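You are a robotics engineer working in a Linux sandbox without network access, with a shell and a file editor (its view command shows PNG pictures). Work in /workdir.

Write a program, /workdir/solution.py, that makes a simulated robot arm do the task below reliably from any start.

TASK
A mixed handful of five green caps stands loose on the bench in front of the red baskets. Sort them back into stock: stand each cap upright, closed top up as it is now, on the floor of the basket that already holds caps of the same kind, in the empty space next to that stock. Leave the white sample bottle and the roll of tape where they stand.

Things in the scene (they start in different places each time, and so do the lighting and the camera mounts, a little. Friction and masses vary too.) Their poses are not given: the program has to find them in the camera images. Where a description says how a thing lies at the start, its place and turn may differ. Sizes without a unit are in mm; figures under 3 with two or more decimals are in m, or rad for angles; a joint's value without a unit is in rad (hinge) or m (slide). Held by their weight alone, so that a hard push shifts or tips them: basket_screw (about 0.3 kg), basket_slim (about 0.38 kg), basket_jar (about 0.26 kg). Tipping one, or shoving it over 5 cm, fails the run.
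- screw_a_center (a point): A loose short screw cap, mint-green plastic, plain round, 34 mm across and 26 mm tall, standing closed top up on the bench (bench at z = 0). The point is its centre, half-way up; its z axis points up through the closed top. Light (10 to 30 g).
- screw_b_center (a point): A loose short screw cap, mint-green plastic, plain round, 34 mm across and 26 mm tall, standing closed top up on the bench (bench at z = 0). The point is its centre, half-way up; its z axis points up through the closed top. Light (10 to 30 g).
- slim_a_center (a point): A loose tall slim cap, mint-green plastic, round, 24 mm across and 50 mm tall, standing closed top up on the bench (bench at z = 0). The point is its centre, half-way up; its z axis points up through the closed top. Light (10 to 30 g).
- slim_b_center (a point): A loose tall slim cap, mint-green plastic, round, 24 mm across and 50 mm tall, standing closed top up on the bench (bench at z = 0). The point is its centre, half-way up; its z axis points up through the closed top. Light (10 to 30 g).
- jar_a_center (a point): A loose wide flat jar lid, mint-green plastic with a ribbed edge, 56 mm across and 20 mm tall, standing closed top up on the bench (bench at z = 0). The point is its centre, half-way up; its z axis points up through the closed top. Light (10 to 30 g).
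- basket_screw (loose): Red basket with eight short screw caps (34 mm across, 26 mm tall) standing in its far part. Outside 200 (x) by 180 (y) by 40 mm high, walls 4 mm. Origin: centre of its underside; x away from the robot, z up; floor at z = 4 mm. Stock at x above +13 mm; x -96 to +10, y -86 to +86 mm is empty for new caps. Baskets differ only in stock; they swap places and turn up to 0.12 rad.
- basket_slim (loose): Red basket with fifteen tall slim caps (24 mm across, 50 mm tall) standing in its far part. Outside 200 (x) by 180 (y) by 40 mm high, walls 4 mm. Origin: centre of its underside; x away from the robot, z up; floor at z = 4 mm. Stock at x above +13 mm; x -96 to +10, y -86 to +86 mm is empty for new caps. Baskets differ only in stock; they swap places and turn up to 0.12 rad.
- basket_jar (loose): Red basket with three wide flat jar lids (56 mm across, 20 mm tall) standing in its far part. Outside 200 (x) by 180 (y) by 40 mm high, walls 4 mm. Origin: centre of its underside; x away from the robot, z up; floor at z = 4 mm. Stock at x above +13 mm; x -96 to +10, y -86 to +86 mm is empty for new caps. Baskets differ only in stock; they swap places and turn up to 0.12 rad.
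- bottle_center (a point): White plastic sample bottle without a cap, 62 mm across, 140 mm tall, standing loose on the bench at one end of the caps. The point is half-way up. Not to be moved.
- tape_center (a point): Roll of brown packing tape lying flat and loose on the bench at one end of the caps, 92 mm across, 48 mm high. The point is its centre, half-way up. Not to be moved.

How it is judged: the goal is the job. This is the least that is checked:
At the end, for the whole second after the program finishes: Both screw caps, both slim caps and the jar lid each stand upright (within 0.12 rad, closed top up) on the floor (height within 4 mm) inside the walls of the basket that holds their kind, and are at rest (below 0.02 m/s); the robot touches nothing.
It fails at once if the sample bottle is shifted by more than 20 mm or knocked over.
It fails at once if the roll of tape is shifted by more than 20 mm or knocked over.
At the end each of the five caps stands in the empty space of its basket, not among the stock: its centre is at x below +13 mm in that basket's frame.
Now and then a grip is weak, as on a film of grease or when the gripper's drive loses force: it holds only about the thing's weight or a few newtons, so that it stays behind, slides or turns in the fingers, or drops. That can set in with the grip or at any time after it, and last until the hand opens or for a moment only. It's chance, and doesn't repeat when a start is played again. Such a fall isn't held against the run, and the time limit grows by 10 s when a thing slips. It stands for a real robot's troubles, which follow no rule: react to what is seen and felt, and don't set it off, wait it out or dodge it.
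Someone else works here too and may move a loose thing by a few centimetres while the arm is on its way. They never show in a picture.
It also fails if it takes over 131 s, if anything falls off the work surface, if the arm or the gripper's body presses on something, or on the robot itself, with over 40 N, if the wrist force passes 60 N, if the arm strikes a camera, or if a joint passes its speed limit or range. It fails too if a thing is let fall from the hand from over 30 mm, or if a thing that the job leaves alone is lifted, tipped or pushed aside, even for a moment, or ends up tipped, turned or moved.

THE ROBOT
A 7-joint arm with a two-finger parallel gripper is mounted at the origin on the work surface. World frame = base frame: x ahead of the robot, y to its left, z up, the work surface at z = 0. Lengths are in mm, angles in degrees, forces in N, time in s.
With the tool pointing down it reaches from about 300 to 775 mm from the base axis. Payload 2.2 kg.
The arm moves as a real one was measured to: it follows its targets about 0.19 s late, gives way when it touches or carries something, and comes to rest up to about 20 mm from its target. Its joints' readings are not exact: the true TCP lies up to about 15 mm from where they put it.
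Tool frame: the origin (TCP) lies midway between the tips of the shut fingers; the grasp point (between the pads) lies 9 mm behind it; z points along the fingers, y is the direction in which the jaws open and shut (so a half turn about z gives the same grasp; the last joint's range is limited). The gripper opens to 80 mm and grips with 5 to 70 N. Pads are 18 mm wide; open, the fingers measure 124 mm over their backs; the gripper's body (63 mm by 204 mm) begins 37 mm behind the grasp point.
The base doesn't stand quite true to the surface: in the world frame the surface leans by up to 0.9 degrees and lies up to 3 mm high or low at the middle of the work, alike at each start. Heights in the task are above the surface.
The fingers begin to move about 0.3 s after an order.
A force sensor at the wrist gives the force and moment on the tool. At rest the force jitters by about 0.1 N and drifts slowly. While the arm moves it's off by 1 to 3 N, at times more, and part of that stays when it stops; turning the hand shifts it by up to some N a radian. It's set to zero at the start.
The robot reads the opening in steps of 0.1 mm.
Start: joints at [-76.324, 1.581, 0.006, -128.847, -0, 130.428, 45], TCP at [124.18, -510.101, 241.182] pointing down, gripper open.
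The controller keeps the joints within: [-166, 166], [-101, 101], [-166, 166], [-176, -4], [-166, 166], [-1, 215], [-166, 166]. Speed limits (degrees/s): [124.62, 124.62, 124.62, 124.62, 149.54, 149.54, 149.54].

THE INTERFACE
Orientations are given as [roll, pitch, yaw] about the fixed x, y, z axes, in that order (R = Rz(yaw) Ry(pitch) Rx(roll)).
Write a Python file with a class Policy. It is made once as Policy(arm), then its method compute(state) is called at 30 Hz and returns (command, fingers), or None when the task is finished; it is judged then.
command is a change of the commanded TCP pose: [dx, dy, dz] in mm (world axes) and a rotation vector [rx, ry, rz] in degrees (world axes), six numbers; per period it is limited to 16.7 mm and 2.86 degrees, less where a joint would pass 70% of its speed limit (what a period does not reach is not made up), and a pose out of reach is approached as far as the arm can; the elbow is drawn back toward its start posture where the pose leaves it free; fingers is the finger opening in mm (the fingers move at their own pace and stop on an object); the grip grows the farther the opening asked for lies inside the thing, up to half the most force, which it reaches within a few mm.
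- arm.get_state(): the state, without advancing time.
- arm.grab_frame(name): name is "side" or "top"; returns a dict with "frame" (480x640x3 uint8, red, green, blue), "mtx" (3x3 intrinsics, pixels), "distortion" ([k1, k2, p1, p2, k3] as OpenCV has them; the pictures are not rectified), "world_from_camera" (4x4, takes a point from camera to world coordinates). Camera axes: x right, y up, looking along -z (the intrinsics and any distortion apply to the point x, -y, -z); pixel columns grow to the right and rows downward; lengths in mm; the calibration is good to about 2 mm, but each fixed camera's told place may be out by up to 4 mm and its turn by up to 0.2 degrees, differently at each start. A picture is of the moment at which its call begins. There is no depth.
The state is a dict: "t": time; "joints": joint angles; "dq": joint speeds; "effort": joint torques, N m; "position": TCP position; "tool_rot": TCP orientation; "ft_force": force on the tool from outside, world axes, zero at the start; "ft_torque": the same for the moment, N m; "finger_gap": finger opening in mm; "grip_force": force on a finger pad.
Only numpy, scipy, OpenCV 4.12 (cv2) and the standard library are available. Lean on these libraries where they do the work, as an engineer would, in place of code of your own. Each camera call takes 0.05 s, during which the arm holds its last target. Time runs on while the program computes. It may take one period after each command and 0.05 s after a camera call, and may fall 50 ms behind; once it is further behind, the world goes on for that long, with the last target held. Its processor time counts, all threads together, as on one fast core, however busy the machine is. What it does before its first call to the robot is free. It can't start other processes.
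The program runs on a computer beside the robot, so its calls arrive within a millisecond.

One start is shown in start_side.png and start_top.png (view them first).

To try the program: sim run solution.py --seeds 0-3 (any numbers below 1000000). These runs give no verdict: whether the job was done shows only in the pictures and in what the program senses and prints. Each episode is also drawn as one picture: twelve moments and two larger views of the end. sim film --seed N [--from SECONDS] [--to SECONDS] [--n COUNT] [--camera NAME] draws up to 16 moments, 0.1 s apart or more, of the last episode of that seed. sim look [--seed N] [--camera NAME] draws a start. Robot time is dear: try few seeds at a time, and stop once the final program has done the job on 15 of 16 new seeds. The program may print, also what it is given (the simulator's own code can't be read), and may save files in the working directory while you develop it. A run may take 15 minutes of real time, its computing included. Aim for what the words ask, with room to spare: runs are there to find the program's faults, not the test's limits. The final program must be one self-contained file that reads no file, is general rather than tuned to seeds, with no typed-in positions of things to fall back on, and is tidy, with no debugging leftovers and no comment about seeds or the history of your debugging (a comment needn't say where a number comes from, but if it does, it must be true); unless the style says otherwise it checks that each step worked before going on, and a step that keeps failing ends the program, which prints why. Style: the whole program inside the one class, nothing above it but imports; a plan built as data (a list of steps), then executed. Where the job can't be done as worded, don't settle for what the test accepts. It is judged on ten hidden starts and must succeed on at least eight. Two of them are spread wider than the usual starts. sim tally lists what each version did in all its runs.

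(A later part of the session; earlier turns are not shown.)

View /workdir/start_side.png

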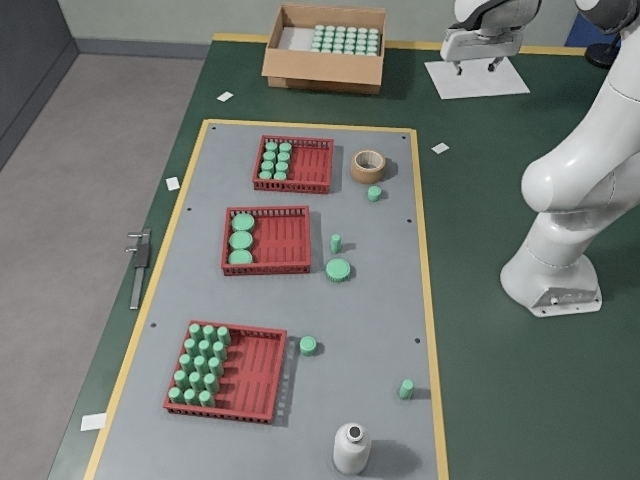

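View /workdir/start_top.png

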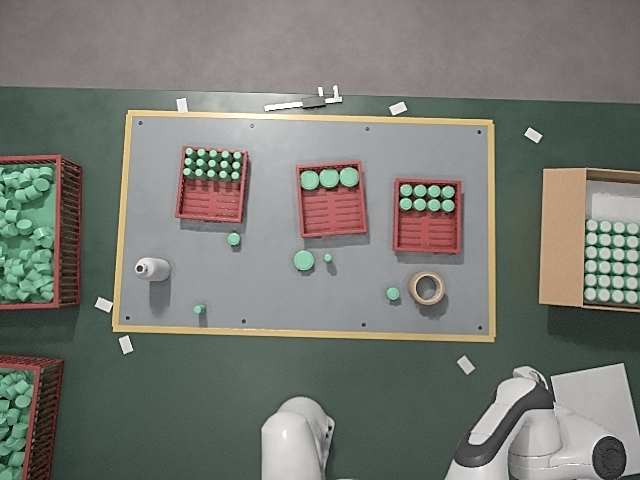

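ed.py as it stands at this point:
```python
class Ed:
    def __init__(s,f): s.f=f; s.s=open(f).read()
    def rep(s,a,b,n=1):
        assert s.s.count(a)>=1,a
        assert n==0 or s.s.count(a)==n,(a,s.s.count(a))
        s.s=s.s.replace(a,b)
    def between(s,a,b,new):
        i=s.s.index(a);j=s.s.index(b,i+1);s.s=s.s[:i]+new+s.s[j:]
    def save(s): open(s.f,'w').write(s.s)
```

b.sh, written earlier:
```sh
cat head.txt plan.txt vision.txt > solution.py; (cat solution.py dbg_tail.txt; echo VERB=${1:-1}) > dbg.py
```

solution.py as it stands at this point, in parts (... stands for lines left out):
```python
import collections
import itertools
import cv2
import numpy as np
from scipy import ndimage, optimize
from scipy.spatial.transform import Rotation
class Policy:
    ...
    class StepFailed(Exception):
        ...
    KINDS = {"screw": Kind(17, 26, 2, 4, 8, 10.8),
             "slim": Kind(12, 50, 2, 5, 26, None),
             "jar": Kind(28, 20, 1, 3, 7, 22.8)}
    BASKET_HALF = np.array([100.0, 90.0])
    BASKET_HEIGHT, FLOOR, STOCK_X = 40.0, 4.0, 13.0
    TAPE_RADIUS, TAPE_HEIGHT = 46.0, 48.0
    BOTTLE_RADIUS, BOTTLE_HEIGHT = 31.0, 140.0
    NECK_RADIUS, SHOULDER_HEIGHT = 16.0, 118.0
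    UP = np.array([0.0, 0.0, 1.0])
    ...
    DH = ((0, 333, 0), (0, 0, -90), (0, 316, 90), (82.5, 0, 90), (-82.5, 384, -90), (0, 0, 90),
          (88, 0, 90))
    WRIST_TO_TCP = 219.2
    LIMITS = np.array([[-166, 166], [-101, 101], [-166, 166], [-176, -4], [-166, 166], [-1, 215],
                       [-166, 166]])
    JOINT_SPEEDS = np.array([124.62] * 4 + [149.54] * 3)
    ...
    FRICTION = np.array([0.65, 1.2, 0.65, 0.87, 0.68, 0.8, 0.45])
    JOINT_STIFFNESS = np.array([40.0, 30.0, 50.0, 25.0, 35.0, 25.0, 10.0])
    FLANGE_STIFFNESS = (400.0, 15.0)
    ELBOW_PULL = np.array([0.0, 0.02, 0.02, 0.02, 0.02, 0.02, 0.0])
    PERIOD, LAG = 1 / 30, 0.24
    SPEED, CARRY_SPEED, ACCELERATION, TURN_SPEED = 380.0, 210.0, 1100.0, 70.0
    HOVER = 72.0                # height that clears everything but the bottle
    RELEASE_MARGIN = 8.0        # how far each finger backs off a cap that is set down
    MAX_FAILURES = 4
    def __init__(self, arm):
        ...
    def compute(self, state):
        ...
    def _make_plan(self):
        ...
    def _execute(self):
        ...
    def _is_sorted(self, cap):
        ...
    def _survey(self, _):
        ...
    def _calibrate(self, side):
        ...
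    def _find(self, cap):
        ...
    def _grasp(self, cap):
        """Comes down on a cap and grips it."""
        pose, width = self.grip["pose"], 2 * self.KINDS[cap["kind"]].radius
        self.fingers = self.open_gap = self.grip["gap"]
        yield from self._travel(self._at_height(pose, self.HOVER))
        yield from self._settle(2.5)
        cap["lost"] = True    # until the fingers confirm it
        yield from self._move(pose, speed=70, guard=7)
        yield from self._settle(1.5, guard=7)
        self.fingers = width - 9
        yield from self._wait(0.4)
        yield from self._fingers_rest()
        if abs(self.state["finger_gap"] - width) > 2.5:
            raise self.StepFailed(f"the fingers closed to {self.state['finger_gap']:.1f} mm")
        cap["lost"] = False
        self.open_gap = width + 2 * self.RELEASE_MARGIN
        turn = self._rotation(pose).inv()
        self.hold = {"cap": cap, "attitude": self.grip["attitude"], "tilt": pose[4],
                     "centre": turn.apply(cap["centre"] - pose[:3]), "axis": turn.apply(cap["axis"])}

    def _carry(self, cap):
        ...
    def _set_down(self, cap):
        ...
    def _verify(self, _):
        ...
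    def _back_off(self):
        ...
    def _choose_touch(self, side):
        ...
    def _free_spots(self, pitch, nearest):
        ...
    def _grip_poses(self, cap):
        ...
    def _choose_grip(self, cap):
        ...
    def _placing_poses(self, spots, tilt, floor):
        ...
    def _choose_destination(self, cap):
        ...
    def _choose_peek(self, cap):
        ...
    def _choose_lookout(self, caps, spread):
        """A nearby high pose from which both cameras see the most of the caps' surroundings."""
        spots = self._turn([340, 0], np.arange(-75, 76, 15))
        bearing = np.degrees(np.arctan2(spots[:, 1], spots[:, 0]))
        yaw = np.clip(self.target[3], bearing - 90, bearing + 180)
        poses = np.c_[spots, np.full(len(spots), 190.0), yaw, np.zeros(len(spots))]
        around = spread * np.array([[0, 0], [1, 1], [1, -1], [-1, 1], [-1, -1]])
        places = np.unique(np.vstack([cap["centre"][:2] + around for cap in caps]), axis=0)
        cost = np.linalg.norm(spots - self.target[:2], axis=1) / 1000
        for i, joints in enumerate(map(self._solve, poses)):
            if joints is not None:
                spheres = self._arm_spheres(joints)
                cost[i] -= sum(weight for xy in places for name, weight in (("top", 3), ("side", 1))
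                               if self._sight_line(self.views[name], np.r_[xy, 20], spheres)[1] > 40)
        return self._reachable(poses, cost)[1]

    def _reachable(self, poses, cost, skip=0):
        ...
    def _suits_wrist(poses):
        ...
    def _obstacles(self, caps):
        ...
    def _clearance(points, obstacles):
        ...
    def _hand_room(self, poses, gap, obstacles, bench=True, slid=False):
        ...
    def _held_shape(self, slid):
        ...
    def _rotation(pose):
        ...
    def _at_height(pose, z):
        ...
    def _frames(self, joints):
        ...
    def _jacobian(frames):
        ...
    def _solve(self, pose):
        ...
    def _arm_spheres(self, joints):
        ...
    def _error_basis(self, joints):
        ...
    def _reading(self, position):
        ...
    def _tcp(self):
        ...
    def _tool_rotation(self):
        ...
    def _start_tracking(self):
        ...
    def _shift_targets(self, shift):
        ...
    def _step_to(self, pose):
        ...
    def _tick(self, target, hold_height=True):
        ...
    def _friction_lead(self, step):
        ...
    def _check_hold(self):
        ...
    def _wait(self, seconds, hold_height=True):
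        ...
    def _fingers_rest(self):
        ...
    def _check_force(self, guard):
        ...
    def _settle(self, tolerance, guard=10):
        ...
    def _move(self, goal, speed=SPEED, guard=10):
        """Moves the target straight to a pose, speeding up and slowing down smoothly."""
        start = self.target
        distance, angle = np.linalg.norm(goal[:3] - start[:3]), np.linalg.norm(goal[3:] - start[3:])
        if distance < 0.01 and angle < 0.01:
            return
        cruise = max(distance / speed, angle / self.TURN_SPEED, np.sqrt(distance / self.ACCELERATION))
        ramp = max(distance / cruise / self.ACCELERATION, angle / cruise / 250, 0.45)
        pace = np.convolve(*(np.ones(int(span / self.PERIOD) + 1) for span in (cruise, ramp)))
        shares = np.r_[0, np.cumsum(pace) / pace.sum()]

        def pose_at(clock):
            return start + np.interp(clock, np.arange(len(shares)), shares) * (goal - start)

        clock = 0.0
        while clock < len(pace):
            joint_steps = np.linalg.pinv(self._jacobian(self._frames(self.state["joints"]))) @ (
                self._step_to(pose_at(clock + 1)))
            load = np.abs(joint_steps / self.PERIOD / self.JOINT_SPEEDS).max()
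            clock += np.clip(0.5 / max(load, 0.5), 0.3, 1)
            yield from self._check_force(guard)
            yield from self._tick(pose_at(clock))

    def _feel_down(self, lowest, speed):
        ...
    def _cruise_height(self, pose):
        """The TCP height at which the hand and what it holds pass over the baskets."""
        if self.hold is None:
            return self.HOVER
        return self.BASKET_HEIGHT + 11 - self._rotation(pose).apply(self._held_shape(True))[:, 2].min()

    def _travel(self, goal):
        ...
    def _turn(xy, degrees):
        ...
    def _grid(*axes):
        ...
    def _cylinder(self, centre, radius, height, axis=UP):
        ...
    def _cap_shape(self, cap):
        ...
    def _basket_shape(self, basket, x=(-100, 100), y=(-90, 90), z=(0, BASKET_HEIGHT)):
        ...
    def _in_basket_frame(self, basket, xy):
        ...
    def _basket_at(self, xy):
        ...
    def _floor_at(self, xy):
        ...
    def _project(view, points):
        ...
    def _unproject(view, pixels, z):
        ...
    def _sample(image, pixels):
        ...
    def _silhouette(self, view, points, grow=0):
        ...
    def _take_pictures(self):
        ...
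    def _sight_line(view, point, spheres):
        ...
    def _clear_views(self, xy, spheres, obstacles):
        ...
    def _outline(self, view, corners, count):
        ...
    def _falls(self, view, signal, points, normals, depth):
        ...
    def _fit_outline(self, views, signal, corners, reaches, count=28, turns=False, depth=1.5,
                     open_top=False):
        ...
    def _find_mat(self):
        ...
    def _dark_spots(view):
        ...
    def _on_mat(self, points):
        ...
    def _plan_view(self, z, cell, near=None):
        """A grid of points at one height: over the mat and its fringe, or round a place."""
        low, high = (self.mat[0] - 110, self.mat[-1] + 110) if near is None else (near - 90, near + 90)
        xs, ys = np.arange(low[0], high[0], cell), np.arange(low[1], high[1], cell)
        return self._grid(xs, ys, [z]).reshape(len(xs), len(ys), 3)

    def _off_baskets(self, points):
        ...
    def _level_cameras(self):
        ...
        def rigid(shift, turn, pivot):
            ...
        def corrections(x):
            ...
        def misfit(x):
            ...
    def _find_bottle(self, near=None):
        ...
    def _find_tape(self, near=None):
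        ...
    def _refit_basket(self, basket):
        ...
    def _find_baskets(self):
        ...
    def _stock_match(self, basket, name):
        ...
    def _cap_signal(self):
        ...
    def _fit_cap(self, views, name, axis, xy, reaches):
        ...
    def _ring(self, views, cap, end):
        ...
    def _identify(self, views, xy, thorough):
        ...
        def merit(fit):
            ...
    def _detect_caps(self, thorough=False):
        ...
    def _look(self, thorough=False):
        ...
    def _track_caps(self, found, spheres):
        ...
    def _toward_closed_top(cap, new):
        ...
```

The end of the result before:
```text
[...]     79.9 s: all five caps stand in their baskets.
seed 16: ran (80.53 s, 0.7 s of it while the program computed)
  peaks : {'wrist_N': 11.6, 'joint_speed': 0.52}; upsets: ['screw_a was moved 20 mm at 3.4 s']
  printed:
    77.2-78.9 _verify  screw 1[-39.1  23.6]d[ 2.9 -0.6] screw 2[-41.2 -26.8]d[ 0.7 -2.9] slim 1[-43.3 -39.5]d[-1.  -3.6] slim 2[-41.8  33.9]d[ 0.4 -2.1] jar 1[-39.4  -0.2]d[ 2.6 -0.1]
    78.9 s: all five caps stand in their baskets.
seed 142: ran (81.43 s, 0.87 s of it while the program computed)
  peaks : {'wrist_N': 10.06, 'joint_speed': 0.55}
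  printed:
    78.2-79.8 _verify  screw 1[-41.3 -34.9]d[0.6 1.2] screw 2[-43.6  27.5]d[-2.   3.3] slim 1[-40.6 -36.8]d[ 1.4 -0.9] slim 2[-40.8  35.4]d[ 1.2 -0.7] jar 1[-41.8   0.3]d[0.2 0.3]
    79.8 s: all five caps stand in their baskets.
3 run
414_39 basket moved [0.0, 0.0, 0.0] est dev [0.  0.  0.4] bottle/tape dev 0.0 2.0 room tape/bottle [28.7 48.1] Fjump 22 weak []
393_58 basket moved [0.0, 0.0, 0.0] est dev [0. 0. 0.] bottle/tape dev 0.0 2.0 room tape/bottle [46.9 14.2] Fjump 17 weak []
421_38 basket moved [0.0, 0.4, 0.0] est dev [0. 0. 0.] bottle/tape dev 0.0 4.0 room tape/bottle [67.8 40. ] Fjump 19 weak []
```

```bash
cd /workdir; wc exp.py; sed -n '/^import pickle as _pk/,$p' exp.py | sed -n '40,140p'; ls
```

```text
 1173  6544 62060 exp.py
        if c is None or 130.5<st['t']<130.55:
            k='%d_%d'%tuple(abs(s.views['top']['world_from_camera'][:2,3]))
            print('log',k); _pk.dump((np.array(s.L),s.S,s.mat,s.white_balance,s.camera_fix),open(f'/workdir/d/r{k}.pk','wb'))
        return c
VERB=1
_D=Policy
class Policy(_D):
    def _track_caps(s,found,sph):
        old=[c['axis'].copy() for c in s.caps]
        _D._track_caps(s,found,sph)
        for c,a in zip(s.caps,old):
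            if c['axis']@a<-.3: c['axis']=-c['axis']
    def _make_plan(s):
        if len(s.arm_evidence)==3 and not hasattr(s,'flip'):
            s.flip=[c for c in s.caps if c['name'] in('slim 1','screw 1','jar 1')]
            for c in s.flip: c['axis']=-s.UP
        plan=_D._make_plan(s)
        if len(s.arm_evidence)<3: 
            return plan[:3-len(s.arm_evidence)]+[(s._re,None)] if s.caps else plan
        s.turn=getattr(s,'turn',0)+1
        todo=sorted([c for c in s.flip if c['axis'][2]<.9],key=lambda c:c['axis'][2])
        if s.hold: return plan[:2]
        if not todo or s.state['t']>115: return [(s._pic,None),(s._end,None)]
        return ([(s._pic,None)] if todo[0]['axis'][2]>-.5 and not hasattr(s,'p1') else [])+[(f,todo[0]) for f in(s._find,s._grasp,s._carry,s._set_down)]
    def _re(s,_):
        yield from s._wait(.05); return 'replan'
    def _end(s,_):
        yield from s._wait(.05); return 'done'
    def _pic(s,_):
        s.p1=1
        yield from s._travel(s._choose_lookout(s.caps)); yield from s._wait(.3); s._look()
        print('pic',len(s.S)-1,[(c['name'],c['centre'],c['axis'],c['seen']) for c in s.flip])
a.png
an.py
an2.py
b.png
b.sh
chk.py
crop.py
crop2.py
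d
dbg.py
dbg_tail.txt
dyn.py
ed.py
exp.py
fake.py
g.py
g2.py
grab.py
head.txt
id2.py
id3.py
id4.py
id5.py
ident.py
lg.py
m0.png
m1.png
m_side.png
m_top.png
mont.py
out.txt
pads.py
pics
plan.txt
probe.py
rp.py
runchk.sh
solution.py
start_side.png
start_top.png
t2.py
t3.py
t4.py
tv.py
vision.txt
z.png
```

```bash
cd /workdir; cat > exp_tail.txt <<'E'
VERB=1
_D=Policy
class Policy(_D):
    phase=0
    def _make_plan(s):
        plan=_D._make_plan(s)
        if not s.caps or s.phase==2: return plan
        if len(s.arm_evidence)<3: return plan[:3-len(s.arm_evidence)]+[(s._re,None)]
        c=[c for c in s.caps if c['name']==WHICH][0]
        if s.phase==0: c['axis']=-s.UP; s.phase=1
        if s.hold: return plan[:2]
        if c['axis'][2]<-.5: return [(f,c) for f in(s._find,s._grasp,s._carry,s._set_down)]
        true=-c['axis']; print('LAID',c['centre'],'true axis',true)
        c['centre']=c['centre']-25*true; c['axis']=s.UP; c['lost']=True; s.phase=2
        return _D._make_plan(s)
    def _re(s,_):
        yield from s._wait(.05); return 'replan'
E
(cat solution.py dbg_tail.txt exp_tail.txt; echo 'WHICH="slim 1"') > exp.py; sim run exp.py --seeds 20;(cat solution.py dbg_tail.txt exp_tail.txt; echo 'WHICH="screw 1"') > exp.py; sim run exp.py --seeds 21
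```

```text
seed 20: ran (127.92 s, 1.89 s of it while the program computed)
  peaks (forces smoothed over 0.04 s; joint_speed as a share of its limit): {'wrist_N': 11.53, 'joint_speed': 0.7}; upsets: ['screw_a was moved 26 mm at 9.1 s']
  printed:
    0.0-0.1 _survey  bottle [ 406.2 -405.8] screw 1[427.3 213.9] screw 2[364.3 339. ] slim 1[ 495.1 -126.3] slim 2[ 348.4 -260.6] jar 1[473.5 -28.3]
    0.1-7.7 _calibrate  [ 333.  -176.6   12.3   82.2    0. ] err [-6.4 -3.9 -4.9] pred [0. 0. 0.] fit [-6.3 -3.8 -4.8]
    7.7-13.0 _calibrate  [369.3 112.4  13.8  81.3  -9.9] err [-4.6 -5.  -3.9] pred [-4.7 -5.4 -4.8] fit [-4.6 -5.  -4. ]
    13.0-17.6 _calibrate  [368.8 127.4  13.9  81.1 -10.6] err [-5.4 -4.6 -3.9] pred [-4.6 -5.1 -4. ] fit [-5.  -4.9 -4. ]
    17.7-20.4 _find slim 1 [ 495.4 -126.6   25. ] [-0. -0. -1.] [28.6 30.  45. ] room 16 gap 52.0 peek [-60.2 120.3  43.4]
    20.4-24.3 _grasp slim 1 err [ 0.2 -0.3 -0.2] gap 23.4 F 35
    24.3-28.1 _carry slim 1 [ 407.4 -201.     5.6   60.   -45. ]
    28.1-31.9 _set_down slim 1 felt (True, array([ 1.5, -0.4,  2.2]))
    LAID [ 409.2 -197.8   12. ] true axis [-0.5 -0.9 -0. ]
    31.9-33.9 _find slim 1 [ 414.  -194.5   12. ] [-0.5 -0.9 -0. ] [ 6.5 60.   0. ] room 25 gap 52.0 peek [-168.6  -37.3  183.5]
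    33.9-38.1 _grasp slim 1 err [ 0.5 -0.2 -0.1] gap 23.3 F 35
    38.1-40.8 _carry slim 1 [ 451.3 -169.9    6.5  135.     0. ]
    40.8-45.0 _set_down slim 1 felt (False, array([ 0.2, -0.4, -1.7]))
    45.0-46.3 _find slim 1 [ 447.4 -164.    12. ] [ 0.7 -0.7 -0. ] [  9.1 132.  -45. ] room 28 gap 52.0 peek [-209.4  -73.7  180.9]
    46.3-51.3 _grasp slim 1 err [ 0.3 -0.  -0.4] gap 23.5 F 34
    51.3-54.7 _carry slim 1 [ 443.5 -165.6   28.6   75.    45. ]
    54.7-59.1 _set_down slim 1 felt (True, array([ 1. , -0.7,  0.9]))
    59.1-60.5 _find slim 1 [ 446.7 -163.5   25. ] [0. 0. 1.] [26. 75.  0.] room 53 gap 52.0 peek [-206.3  -76.9  164. ]
    60.5-64.5 _grasp slim 1 err [ 0.4 -0.4  0. ] gap 23.3 F 35
    64.5-67.3 _carry slim 1 [568.8 112.4  30.   60.    0. ]
    67.3-71.8 _set_down slim 1 felt (True, array([1.2, 0. , 4. ]))
    71.8-73.5 _find slim 2 [ 348.  -260.2   25. ] [0. 0. 1.] [26. 60.  0.] room 38 gap 52.0 peek [-0.1 -0.5 46. ]
    73.5-76.6 _grasp slim 2 err [ 0.2 -0.2  0.4] gap 23.3 F 35
    76.6-80.8 _carry slim 2 [560.3 183.9  30.   60.    0. ]
    80.8-85.1 _set_down slim 2 felt (True, array([1. , 0.1, 2.4]))
    85.1-86.3 _find screw 2 [364.4 338.6  13. ] [0. 0. 1.] [ 8. 30.  0.] room 23 gap 62.0 peek [  0.2 -59.8 114. ]
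    86.3-90.1 _grasp screw 2 err [ 0.5  0.4 -0.5] gap 33.4 F 35
    90.1-94.6 _carry screw 2 [ 595.2 -289.1   12.    30.     0. ]
    94.6-99.1 _set_down screw 2 felt (True, array([ 0.8, -0.2,  0.8]))
    99.1-101.1 _find screw 1 [405.7 228.6  13. ] [0. 0. 1.] [ 8. 30.  0.] room 28 gap 62.0 peek [  0.4 -59.8  64. ]
    101.1-104.3 _grasp screw 1 err [ 0.9 -0.1 -0.1] gap 33.4 F 35
    104.3-108.5 _carry screw 1 [ 595.5 -337.1   12.    45.     0. ]
    108.5-113.3 _set_down screw 1 felt (True, array([ 1. , -0.5,  1.8]))
    113.3-114.7 _find jar 1 [473.4 -29.6  10. ] [0. 0. 1.] [ 7. 30.  0.] room 41 gap 80.0 peek [  0.5 -58.3  65. ]
    114.7-117.9 _grasp jar 1 err [ 0.6 -0.4 -0.6] gap 55.3 F 35
    117.9-120.1 _carry jar 1 [652.3 -76.5  11.   15.    0. ]
    120.1-124.4 _set_down jar 1 felt (True, array([ 0.9, -0.1,  1.3]))
    Note: slim 1 was upset on the way; the cameras cannot confirm which of its ends is up.
    124.4-126.2 _verify  screw 1[-38.  -35.7]d[4.  0.3] screw 2[-37.4  13.6]d[4.6 1.6] slim 1[-41.4 -36.6]d[ 0.7 -0.5] slim 2[-42.2  33.8]d[ 0.1 -2.2] jar 1[-39.   0.]d[ 3.  -0.1]
    126.2 s: all five caps stand in their baskets.
    log 412_19
seed 20 drawn, picture: /workdir/pics/film_82_20.png
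1 run
seed 21: ran (125.91 s, 3.17 s of it while the program computed)
  peaks (forces smoothed over 0.04 s; joint_speed as a share of its limit): {'wrist_N': 11.12, 'joint_speed': 0.7}
  printed:
    0.0-0.1 _survey  bottle [ 378.  -372.3] screw 1[429.5  20.8] screw 2[422.7  99.5] slim 1[ 505.4 -187.5] slim 2[358.6 334.4] jar 1[ 385.8 -271. ]
    0.1-7.2 _calibrate  [ 337.9 -143.8   12.1   81.9    0. ] err [-5.2  4.6 -5.2] pred [0. 0. 0.] fit [-5.2  4.5 -5.1]
    7.2-12.0 _calibrate  [358.3 -73.3  12.3  82.2  -1.6] err [-5.   3.9 -4.7] pred [-5.5  3.9 -5. ] fit [-5.2  3.9 -4.8]
    12.0-17.2 _calibrate  [403.1 240.7  14.5  82.5 -15. ] err [-5.   1.  -4.1] pred [-5.1  2.2 -4.9] fit [-5.   1.3 -4.3]
    17.3-19.6 _find screw 1 [429.7  20.5  13. ] [-0. -0. -1.] [ 10.6  90.  -45. ] room 42 gap 62.0 peek [-0.2  0.3 61.4]
    19.6-22.6 _grasp screw 1 err [ 0.5  0.  -0.6] gap 33.4 F 35
    22.6-26.4 _carry screw 1 [413.6 -15.6  10.6 105.   45. ]
    26.4-30.2 _set_down screw 1 felt (True, array([ 1.3, -0.2, -0.5]))
    LAID [413.  -13.3  17. ] true axis [-0.3  1.   0. ]
    30.2-32.0 _find slim 2 [358.6 334.5  25. ] [0. 0. 1.] [26. 45.  0.] room 38 gap 52.0 peek [ -0.2 -59.9  46. ]
    32.0-35.6 _grasp slim 2 err [0.5 0.4 0.1] gap 23.3 F 35
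    35.6-41.0 _carry slim 2 [ 581.9 -370.3   30.    45.     0. ]
    41.0-45.9 _set_down slim 2 felt (False, array([ 0.9, -0.4,  1.5]))
    45.9-47.1 _find slim 1 [ 506.4 -187.1   25. ] [0. 0. 1.] [26. 75.  0.] room 32 gap 52.0 peek [-0.8 -0.6 46. ]
    47.1-50.1 _grasp slim 1 err [ 0.5 -0.3 -0.4] gap 23.3 F 35
    50.1-52.1 _carry slim 1 [ 588.5 -298.6   30.    45.     0. ]
    52.1-56.4 _set_down slim 1 felt (True, array([ 0.5, -0.4,  0.2]))
    56.4-58.1 _find screw 2 [423.1  99.   13. ] [0. 0. 1.] [ 8. 45.  0.] room 28 gap 62.0 peek [ -0.1 -59.5  64. ]
    58.1-61.4 _grasp screw 2 err [ 0.6 -0.   0.1] gap 33.4 F 35
    61.4-63.5 _carry screw 2 [583.9 143.9  12.   30.    0. ]
    63.5-68.2 _set_down screw 2 felt (False, array([1. , 0.4, 0.8]))
    68.2-69.9 _find screw 1 [415.6 -17.2  17. ] [-0.3  1.   0. ] [  8. 108.   0.] room 40 gap 62.0 peek [-174.   253.8  182. ]
    69.9-75.7 _grasp screw 1 err [ 0.3 -0.1  0. ] gap 33.6 F 34
    75.7-78.0 _carry screw 1 [415.   -9.8   8.   60.    0. ]
    78.0-82.0 _set_down screw 1 felt (True, array([ 1.5, -0. ,  0.1]))
    82.0-83.3 _find screw 1 [414.7 -14.1  17. ] [0.5 0.9 0. ] [10.6 60.  45. ] room 36 gap 62.0 peek [-119.  -153.8  179.4]
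    83.3-88.3 _grasp screw 1 err [ 0.4 -0.1 -0.1] gap 33.4 F 35
    88.3-91.4 _carry screw 1 [414.7  -7.1  10.6  75.  -45. ]
    91.4-96.0 _set_down screw 1 felt (False, array([ 0.2,  0.2, -3.1]))
    96.0-97.3 _find screw 1 [414.  -12.6  13. ] [0. 0. 1.] [ 8. 75.  0.] room 74 gap 62.0 peek [-119.5 -157.4  182. ]
    97.3-101.7 _grasp screw 1 err [0.3 0.1 0.1] gap 33.4 F 35
    101.7-104.3 _carry screw 1 [589.7 203.7  12.   45.    0. ]
    104.3-109.1 _set_down screw 1 felt (True, array([1.1, 0.3, 1.3]))
    109.1-111.2 _find jar 1 [ 386.  -271.1   10. ] [0. 0. 1.] [ 7. 90.  0.] room 26 gap 80.0 peek [ 0.6  0.1 65. ]
    111.2-114.7 _grasp jar 1 err [ 0.4 -0.4 -0.7] gap 55.3 F 35
    114.7-117.7 _carry jar 1 [655.  -60.7  11.   30.    0. ]
    117.7-122.3 _set_down jar 1 felt (True, array([ 1.1, -0.1,  0.8]))
    122.3-124.1 _verify  screw 1[-40.1  35.1]d[ 1.8 -1.1] screw 2[-40.1 -24.9]d[ 1.8 -1.1] slim 1[-41.5  35.7]d[ 0.4 -0.3] slim 2[-42.1 -36.2]d[-0.1 -0.2] jar 1[-40.9  -2.2]d[ 1.2 -2.1]
    124.1 s: all five caps stand in their baskets.
    log 412_20
seed 21 drawn, picture: /workdir/pics/film_83_21.png
1 run
```

View /workdir/pics/film_83_21.png

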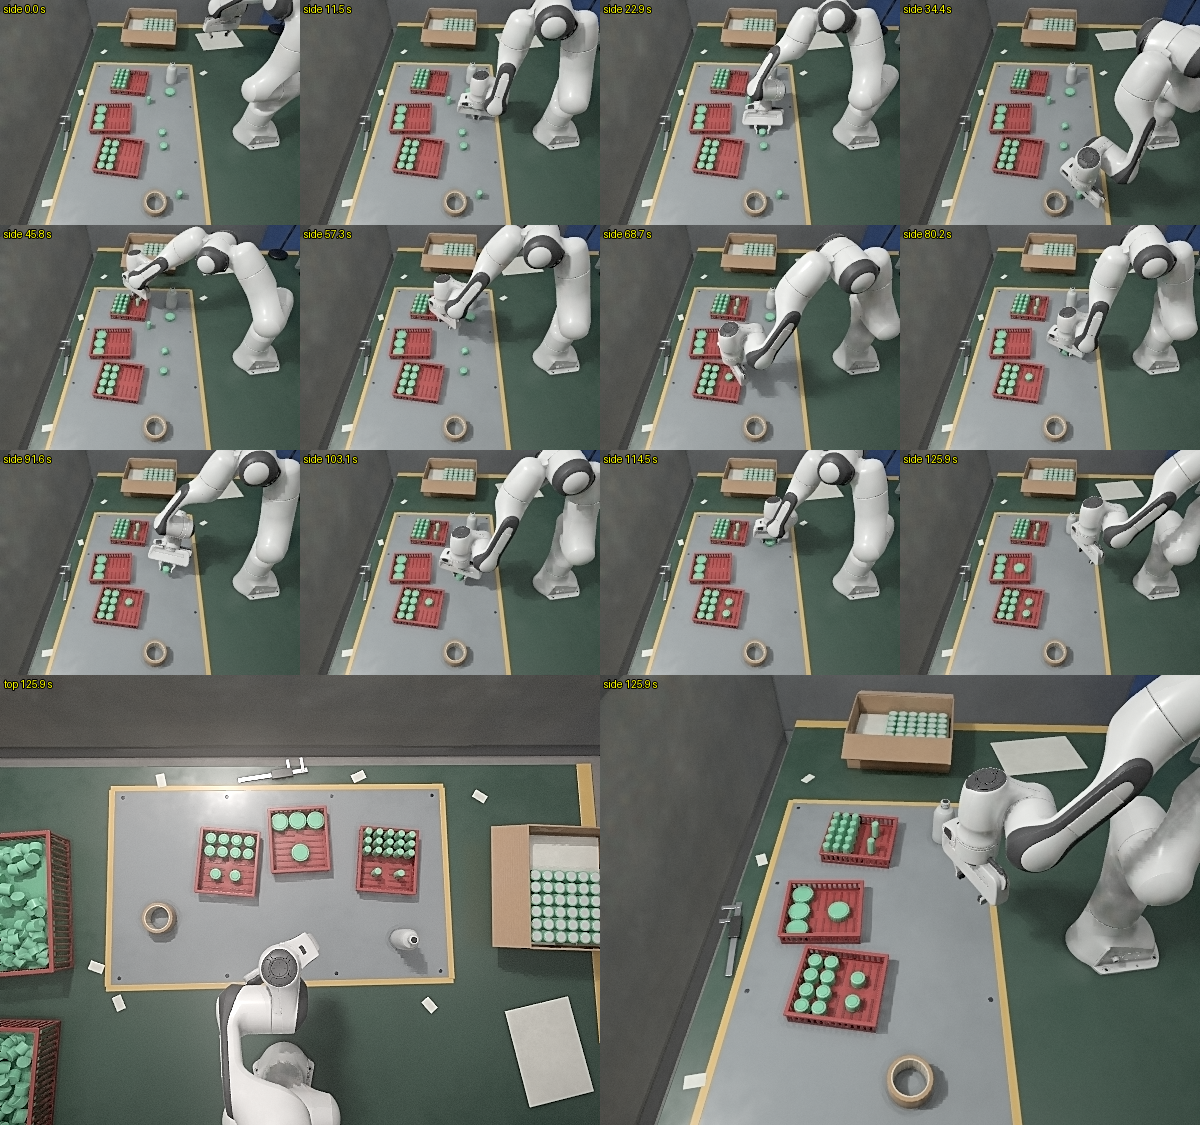

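```bash
cd /workdir; python3 - <<'E'
from ed import Ed
import re
P={f:Ed(f) for f in('head.txt','plan.txt','vision.txt')}
def rep(a,b):
    e=[e for e in P.values() if a in e.s]; assert len(e)==1,a; e[0].rep(a,b)
rep('''                     "centre": turn.apply(cap["centre"] - pose[:3]), "axis": turn.apply(cap["axis"])}''','''                     "centre": turn.apply(cap["centre"] - pose[:3]),
                     "axis": turn.apply(cap["axis"])}''')
rep('''                cost[i] -= sum(weight for xy in places for name, weight in (("top", 3), ("side", 1))
                               if self._sight_line(self.views[name], np.r_[xy, 20], spheres)[1] > 40)
''','''                for xy, (name, weight) in itertools.product(places, (("top", 3), ("side", 1))):
                    miss = self._sight_line(self.views[name], np.r_[xy, 20], spheres)[1]
                    cost[i] -= weight * (miss > 40)
''')
rep('''        cruise = max(distance / speed, angle / self.TURN_SPEED, np.sqrt(distance / self.ACCELERATION))''','''        cruise = max(distance / speed, angle / self.TURN_SPEED,
                     np.sqrt(distance / self.ACCELERATION))''')
rep('''        return self.BASKET_HEIGHT + 11 - self._rotation(pose).apply(self._held_shape(True))[:, 2].min()''','''        hanging = self._rotation(pose).apply(self._held_shape(slid=True))
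        return self.BASKET_HEIGHT + 11 - hanging[:, 2].min()''')
rep('''        low, high = (self.mat[0] - 110, self.mat[-1] + 110) if near is None else (near - 90, near + 90)
''','''        if near is None:
            low, high = self.mat[0] - 110, self.mat[-1] + 110
        else:
            low, high = near - 90, near + 90
''')
for e in P.values(): e.save()
E
sh b.sh 0; awk 'length>100' solution.py; python3 -m pyflakes solution.py 2>&1 | head; python3 - <<'E'
import re
s=open('/workdir/solution.py').read()
for n in set(re.findall(r'def (_\w+)',s))|set(re.findall(r'\b([A-Z][A-Z_]{2,})\b',s))|set(re.findall(r'self\.([a-z]\w+)',s)):
    if len(re.findall(r'\b'+n+r'\b',s))<2: print('once',n)
E
grep -n -i "seed\|open(\|#" solution.py | grep -v "# ----"; sim run solution.py --seeds 200-203
```

```text
once CC_STAT_WIDTH
once MORPH_TOPHAT
once __init__
once CC_STAT_HEIGHT
once MORPH_CLOSE
once INTER_LINEAR
22:    # Per kind: radius, height, number of loose ones, stock per row, height of the fingertips
23:    # when gripping, and radius of the ring embossed on the closed top (slim caps show none).
35:    # The arm's modified Denavit-Hartenberg table (a, d, alpha) and joint limits.
44:    # The arm's response as fitted to recorded runs: friction (N m), stiffness at the joints
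45:    # (N m/rad) and at the flange (N/m, N m/rad), and the elbow's return per period.
52:    HOVER = 72.0                # height that clears everything but the bottle
53:    RELEASE_MARGIN = 8.0        # how far each finger backs off a cap that is set down
179:        # Against the light only the pads' front is black, so their upper edge is not relied on.
223:        cap["lost"] = True    # until the fingers confirm it
313:        obstacles[-len(self.caps):, 5] += 25    # someone may move a cap meanwhile
404:            # It will lie: its closed end must point away from the base, and leave room to lean.
628:        # Errors of the size that a swift move brings along count only in part.
753:        obstacles[1:3, 5:] += 15    # a wide berth for the bottle, which topples easily
951:        # Things that stand on the border cut it into pieces.
1049:        # Glare can hide the mouth; the body and its shadow then give a rougher place.
1126:        # The cameras blur colour, so the green's steepest edge lies a little inside the cap's.
1247:        # A cap that topples ends with its top away from where it stood or came down.
seed 200: ran (82.43 s, 1.23 s of it while the program computed)
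  peaks (forces smoothed over 0.04 s; joint_speed as a share of its limit): {'wrist_N': 11.22, 'joint_speed': 0.56}
  printed:
    80.6 s: all five caps stand in their baskets.
seed 201: ran (82.79 s, 0.69 s of it while the program computed)
  peaks (forces smoothed over 0.04 s; joint_speed as a share of its limit): {'wrist_N': 11.34, 'joint_speed': 0.53}
  printed:
    81.1 s: all five caps stand in their baskets.
seed 202: ran (82.8 s, 0.67 s of it while the program computed)
  peaks (forces smoothed over 0.04 s; joint_speed as a share of its limit): {'wrist_N': 12.38, 'joint_speed': 0.57}
  printed:
    81.2 s: all five caps stand in their baskets.
seed 203: ran (85.28 s, 0.78 s of it while the program computed)
  peaks (forces smoothed over 0.04 s; joint_speed as a share of its limit): {'wrist_N': 10.97, 'joint_speed': 0.55}; upsets: ['screw_a was moved 23 mm at 8.6 s']
  printed:
    83.7 s: all five caps stand in their baskets.
seed 200 drawn, picture: /workdir/pics/film_87_200.png
seed 201 drawn, picture: /workdir/pics/film_87_201.png
seed 202 drawn, picture: /workdir/pics/film_87_202.png
seed 203 drawn, picture: /workdir/pics/film_87_203.png
4 run
```

```bash
cd /workdir; sim run solution.py --seeds 204-209 | grep -v drawn | sed 's/(forces smoothed.*limit)//'; cat > ends.py <<'E'
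import sys,glob,cv2,numpy as np,os
I=[]
for s in sys.argv[1:]:
    im=cv2.imread(max(glob.glob(f'pics/film_*_{s}.png'),key=os.path.getmtime))
    c=cv2.resize(im[775:1000,95:465],None,fx=1.6,fy=1.6,interpolation=cv2.INTER_CUBIC);cv2.putText(c,s,(5,25),0,.8,(0,255,255),2);I.append(c)
I+=[I[0]*0]*(-len(I)%3)
cv2.imwrite('a.png',np.vstack([np.hstack(I[i:i+3]) for i in range(0,len(I),3)]))
E
python3 ends.py 200 201 202 203 204 205 206 207 208 209
```

View /workdir/a.png

```text
seed 204: ran (84.34 s, 0.71 s of it while the program computed)
  peaks : {'wrist_N': 10.4, 'joint_speed': 0.52}
  printed:
    82.8 s: all five caps stand in their baskets.
seed 205: ran (85.1 s, 1.03 s of it while the program computed)
  peaks : {'wrist_N': 12.89, 'joint_speed': 0.63}; upsets: ['screw_a was moved 21 mm at 3.5 s']
  printed:
    83.3 s: all five caps stand in their baskets.
seed 206: ran (80.18 s, 0.38 s of it while the program computed)
  peaks : {'wrist_N': 10.97, 'joint_speed': 0.54}; upsets: ['screw_a was moved 22 mm at 8.7 s']
  printed:
    78.6 s: all five caps stand in their baskets.
seed 207: ran (89.73 s, 1.02 s of it while the program computed)
  peaks : {'wrist_N': 11.82, 'joint_speed': 0.63}; upsets: ['screw_a was moved 16 mm at 8.9 s']
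  printed:
    59.9 s: carry screw 1 failed: the cap slipped out of the fingers
    88.2 s: all five caps stand in their baskets.
seed 208: ran (82.28 s, 0.52 s of it while the program computed)
  peaks : {'wrist_N': 10.37, 'joint_speed': 0.52}
  printed:
    80.7 s: all five caps stand in their baskets.
seed 209: ran (83.18 s, 0.62 s of it while the program computed)
  peaks : {'wrist_N': 10.91, 'joint_speed': 0.52}
  printed:
    81.6 s: all five caps stand in their baskets.
6 run
```

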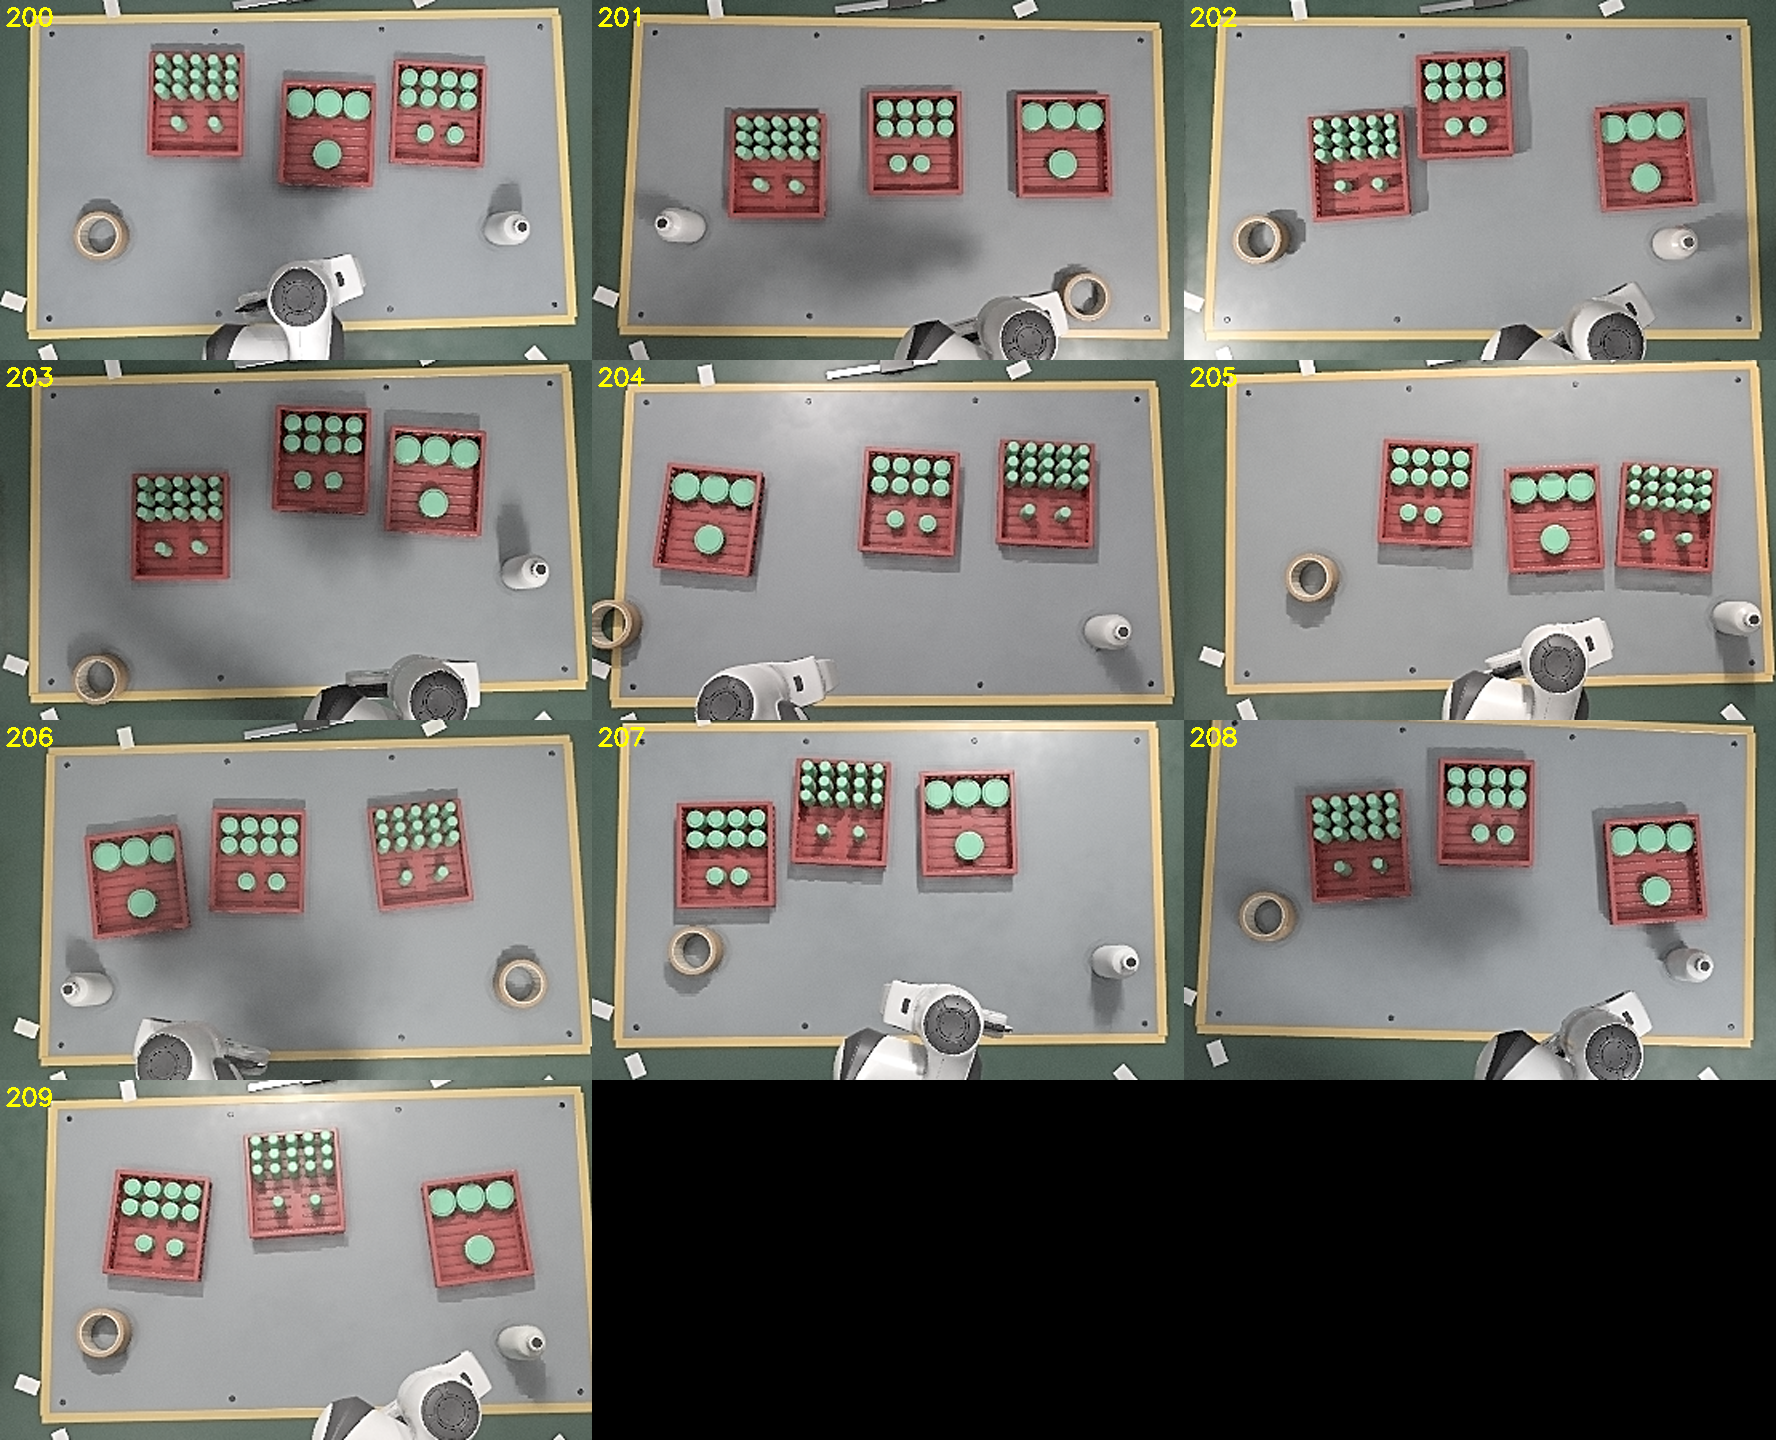

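```bash
cd /workdir; sim run solution.py --seeds 210-215 | grep -v drawn | sed 's/(forces smoothed.*limit)//'; python3 ends.py 210 211 212 213 214 215; sim tally | tail -7
```

View /workdir/a.png

```text
seed 210: ran (82.28 s, 1.48 s of it while the program computed)
  peaks : {'wrist_N': 11.11, 'joint_speed': 0.51}; upsets: ['screw_a was moved 23 mm at 13.4 s']
  printed:
    80.2 s: all five caps stand in their baskets.
seed 211: ran (80.66 s, 0.82 s of it while the program computed)
  peaks : {'wrist_N': 11.61, 'joint_speed': 0.51}; upsets: ['screw_a was moved 22 mm at 2.4 s']
  printed:
    79.0 s: all five caps stand in their baskets.
seed 212: ran (84.98 s, 0.82 s of it while the program computed)
  peaks : {'wrist_N': 11.76, 'joint_speed': 0.56}
  printed:
    83.3 s: all five caps stand in their baskets.
seed 213: ran (81.43 s, 0.89 s of it while the program computed)
  peaks : {'wrist_N': 11.71, 'joint_speed': 0.51}
  printed:
    79.7 s: all five caps stand in their baskets.
seed 214: ran (86.9 s, 1.4 s of it while the program computed)
  peaks : {'wrist_N': 11.96, 'joint_speed': 0.54}; upsets: ['screw_a was moved 24 mm at 3.1 s']
  printed:
    Note: slim 2 was upset on the way; the cameras cannot confirm which of its ends is up.
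    85.2 s: all five caps stand in their baskets.
seed 215: ran (84.03 s, 0.67 s of it while the program computed)
  peaks : {'wrist_N': 10.41, 'joint_speed': 0.52}; upsets: ['screw_a was moved 25 mm at 3.1 s']
  printed:
    82.5 s: all five caps stand in their baskets.
6 run
version 7, dbg.py: 6 runs, on seeds 1-2,4-7; peak wrist force 20 N, highest fall 0 mm, largest shift of a thing to be left alone 0 mm
version 8, dbg.py: 8 runs, on seeds 10-17; peak wrist force 12 N, highest fall 0 mm, largest shift of a thing to be left alone 0 mm
version 9, grab.py: 48 runs, on seeds 100-147; peak wrist force 0 N, highest fall 0 mm, largest shift of a thing to be left alone 0 mm
version 10, dbg.py: 3 runs, on seeds 13,16,142; peak wrist force 12 N, highest fall 0 mm, largest shift of a thing to be left alone 0 mm
version 11, exp.py: 1 runs, on seeds 20; peak wrist force 12 N, highest fall 0 mm, largest shift of a thing to be left alone 0 mm
version 12, exp.py: 1 runs, on seeds 21; peak wrist force 11 N, highest fall 0 mm, largest shift of a thing to be left alone 0 mm
version 13, solution.py as it stands: 16 runs, on seeds 200-215; peak wrist force 13 N, highest fall 8 mm, largest shift of a thing to be left alone 0 mm
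```

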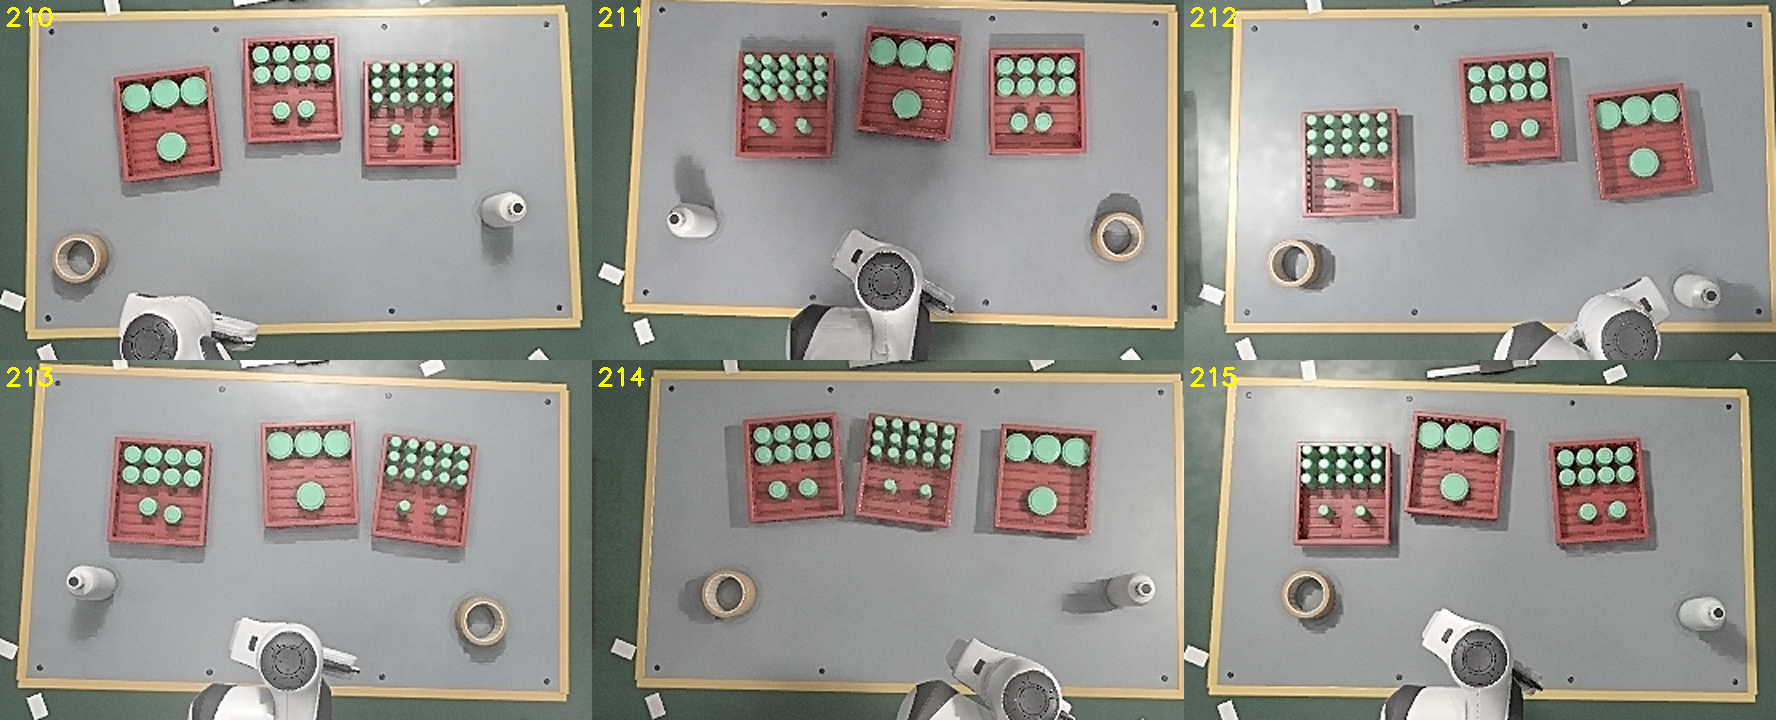

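```bash
cd /workdir; sim film --seed 214 --from 16 --to 48 --n 16; sim film --seed 207 --from 58 --to 63 --n 12
```

```text
picture: /workdir/pics/part_0_214.png
picture: /workdir/pics/part_1_207.png
```

View /workdir/pics/part_0_214.png

View /workdir/pics/part_1_207.png

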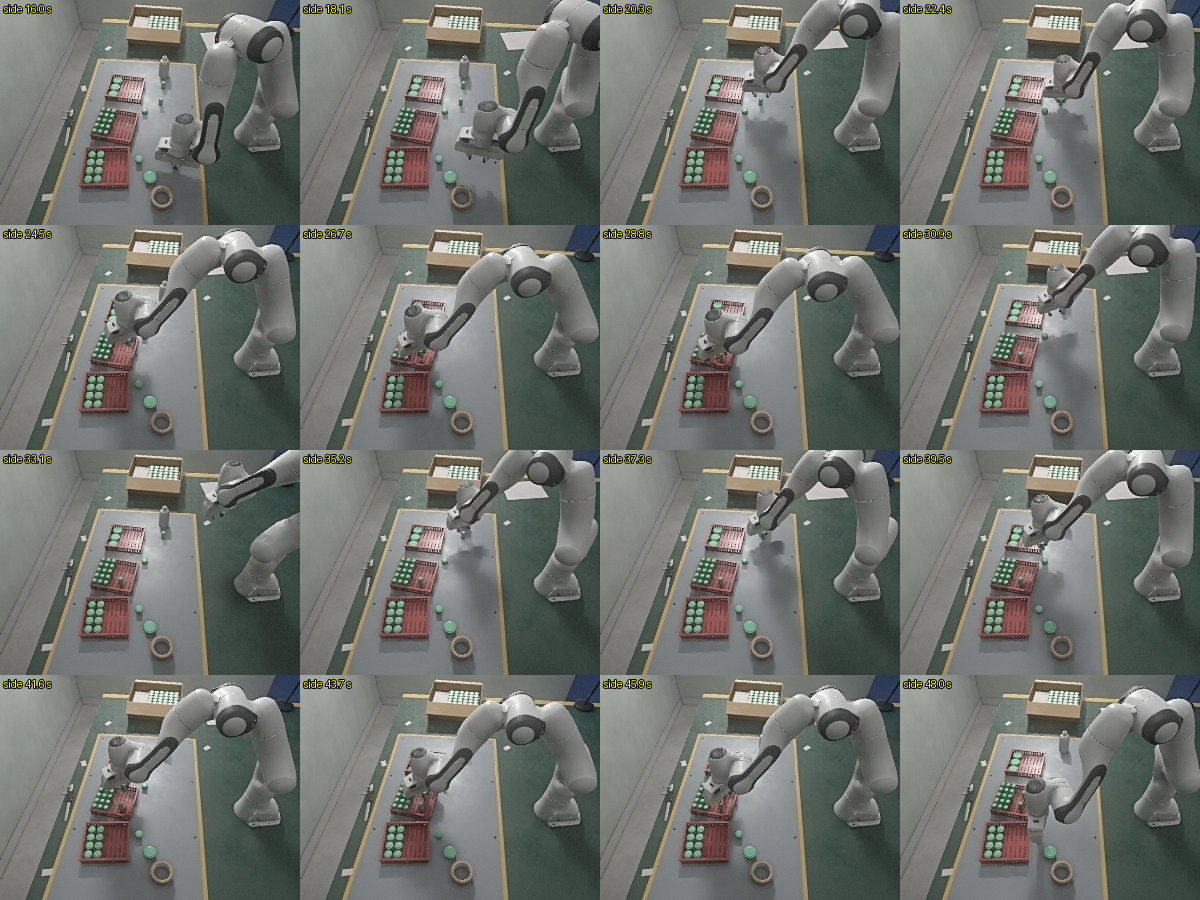

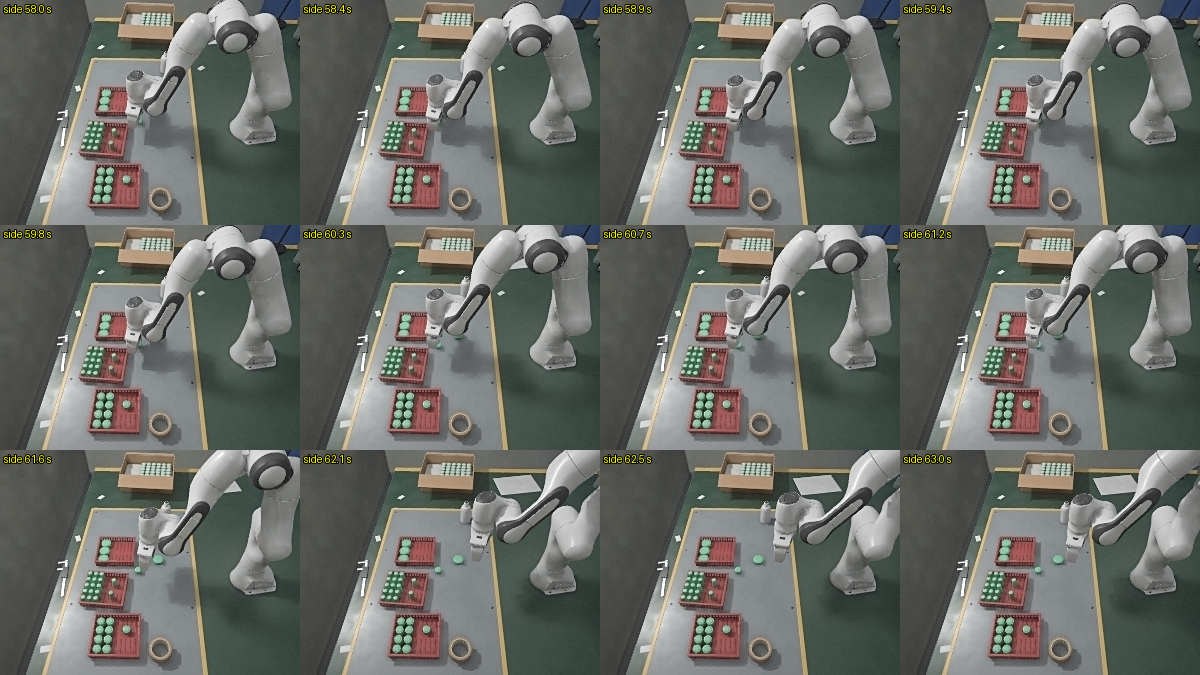

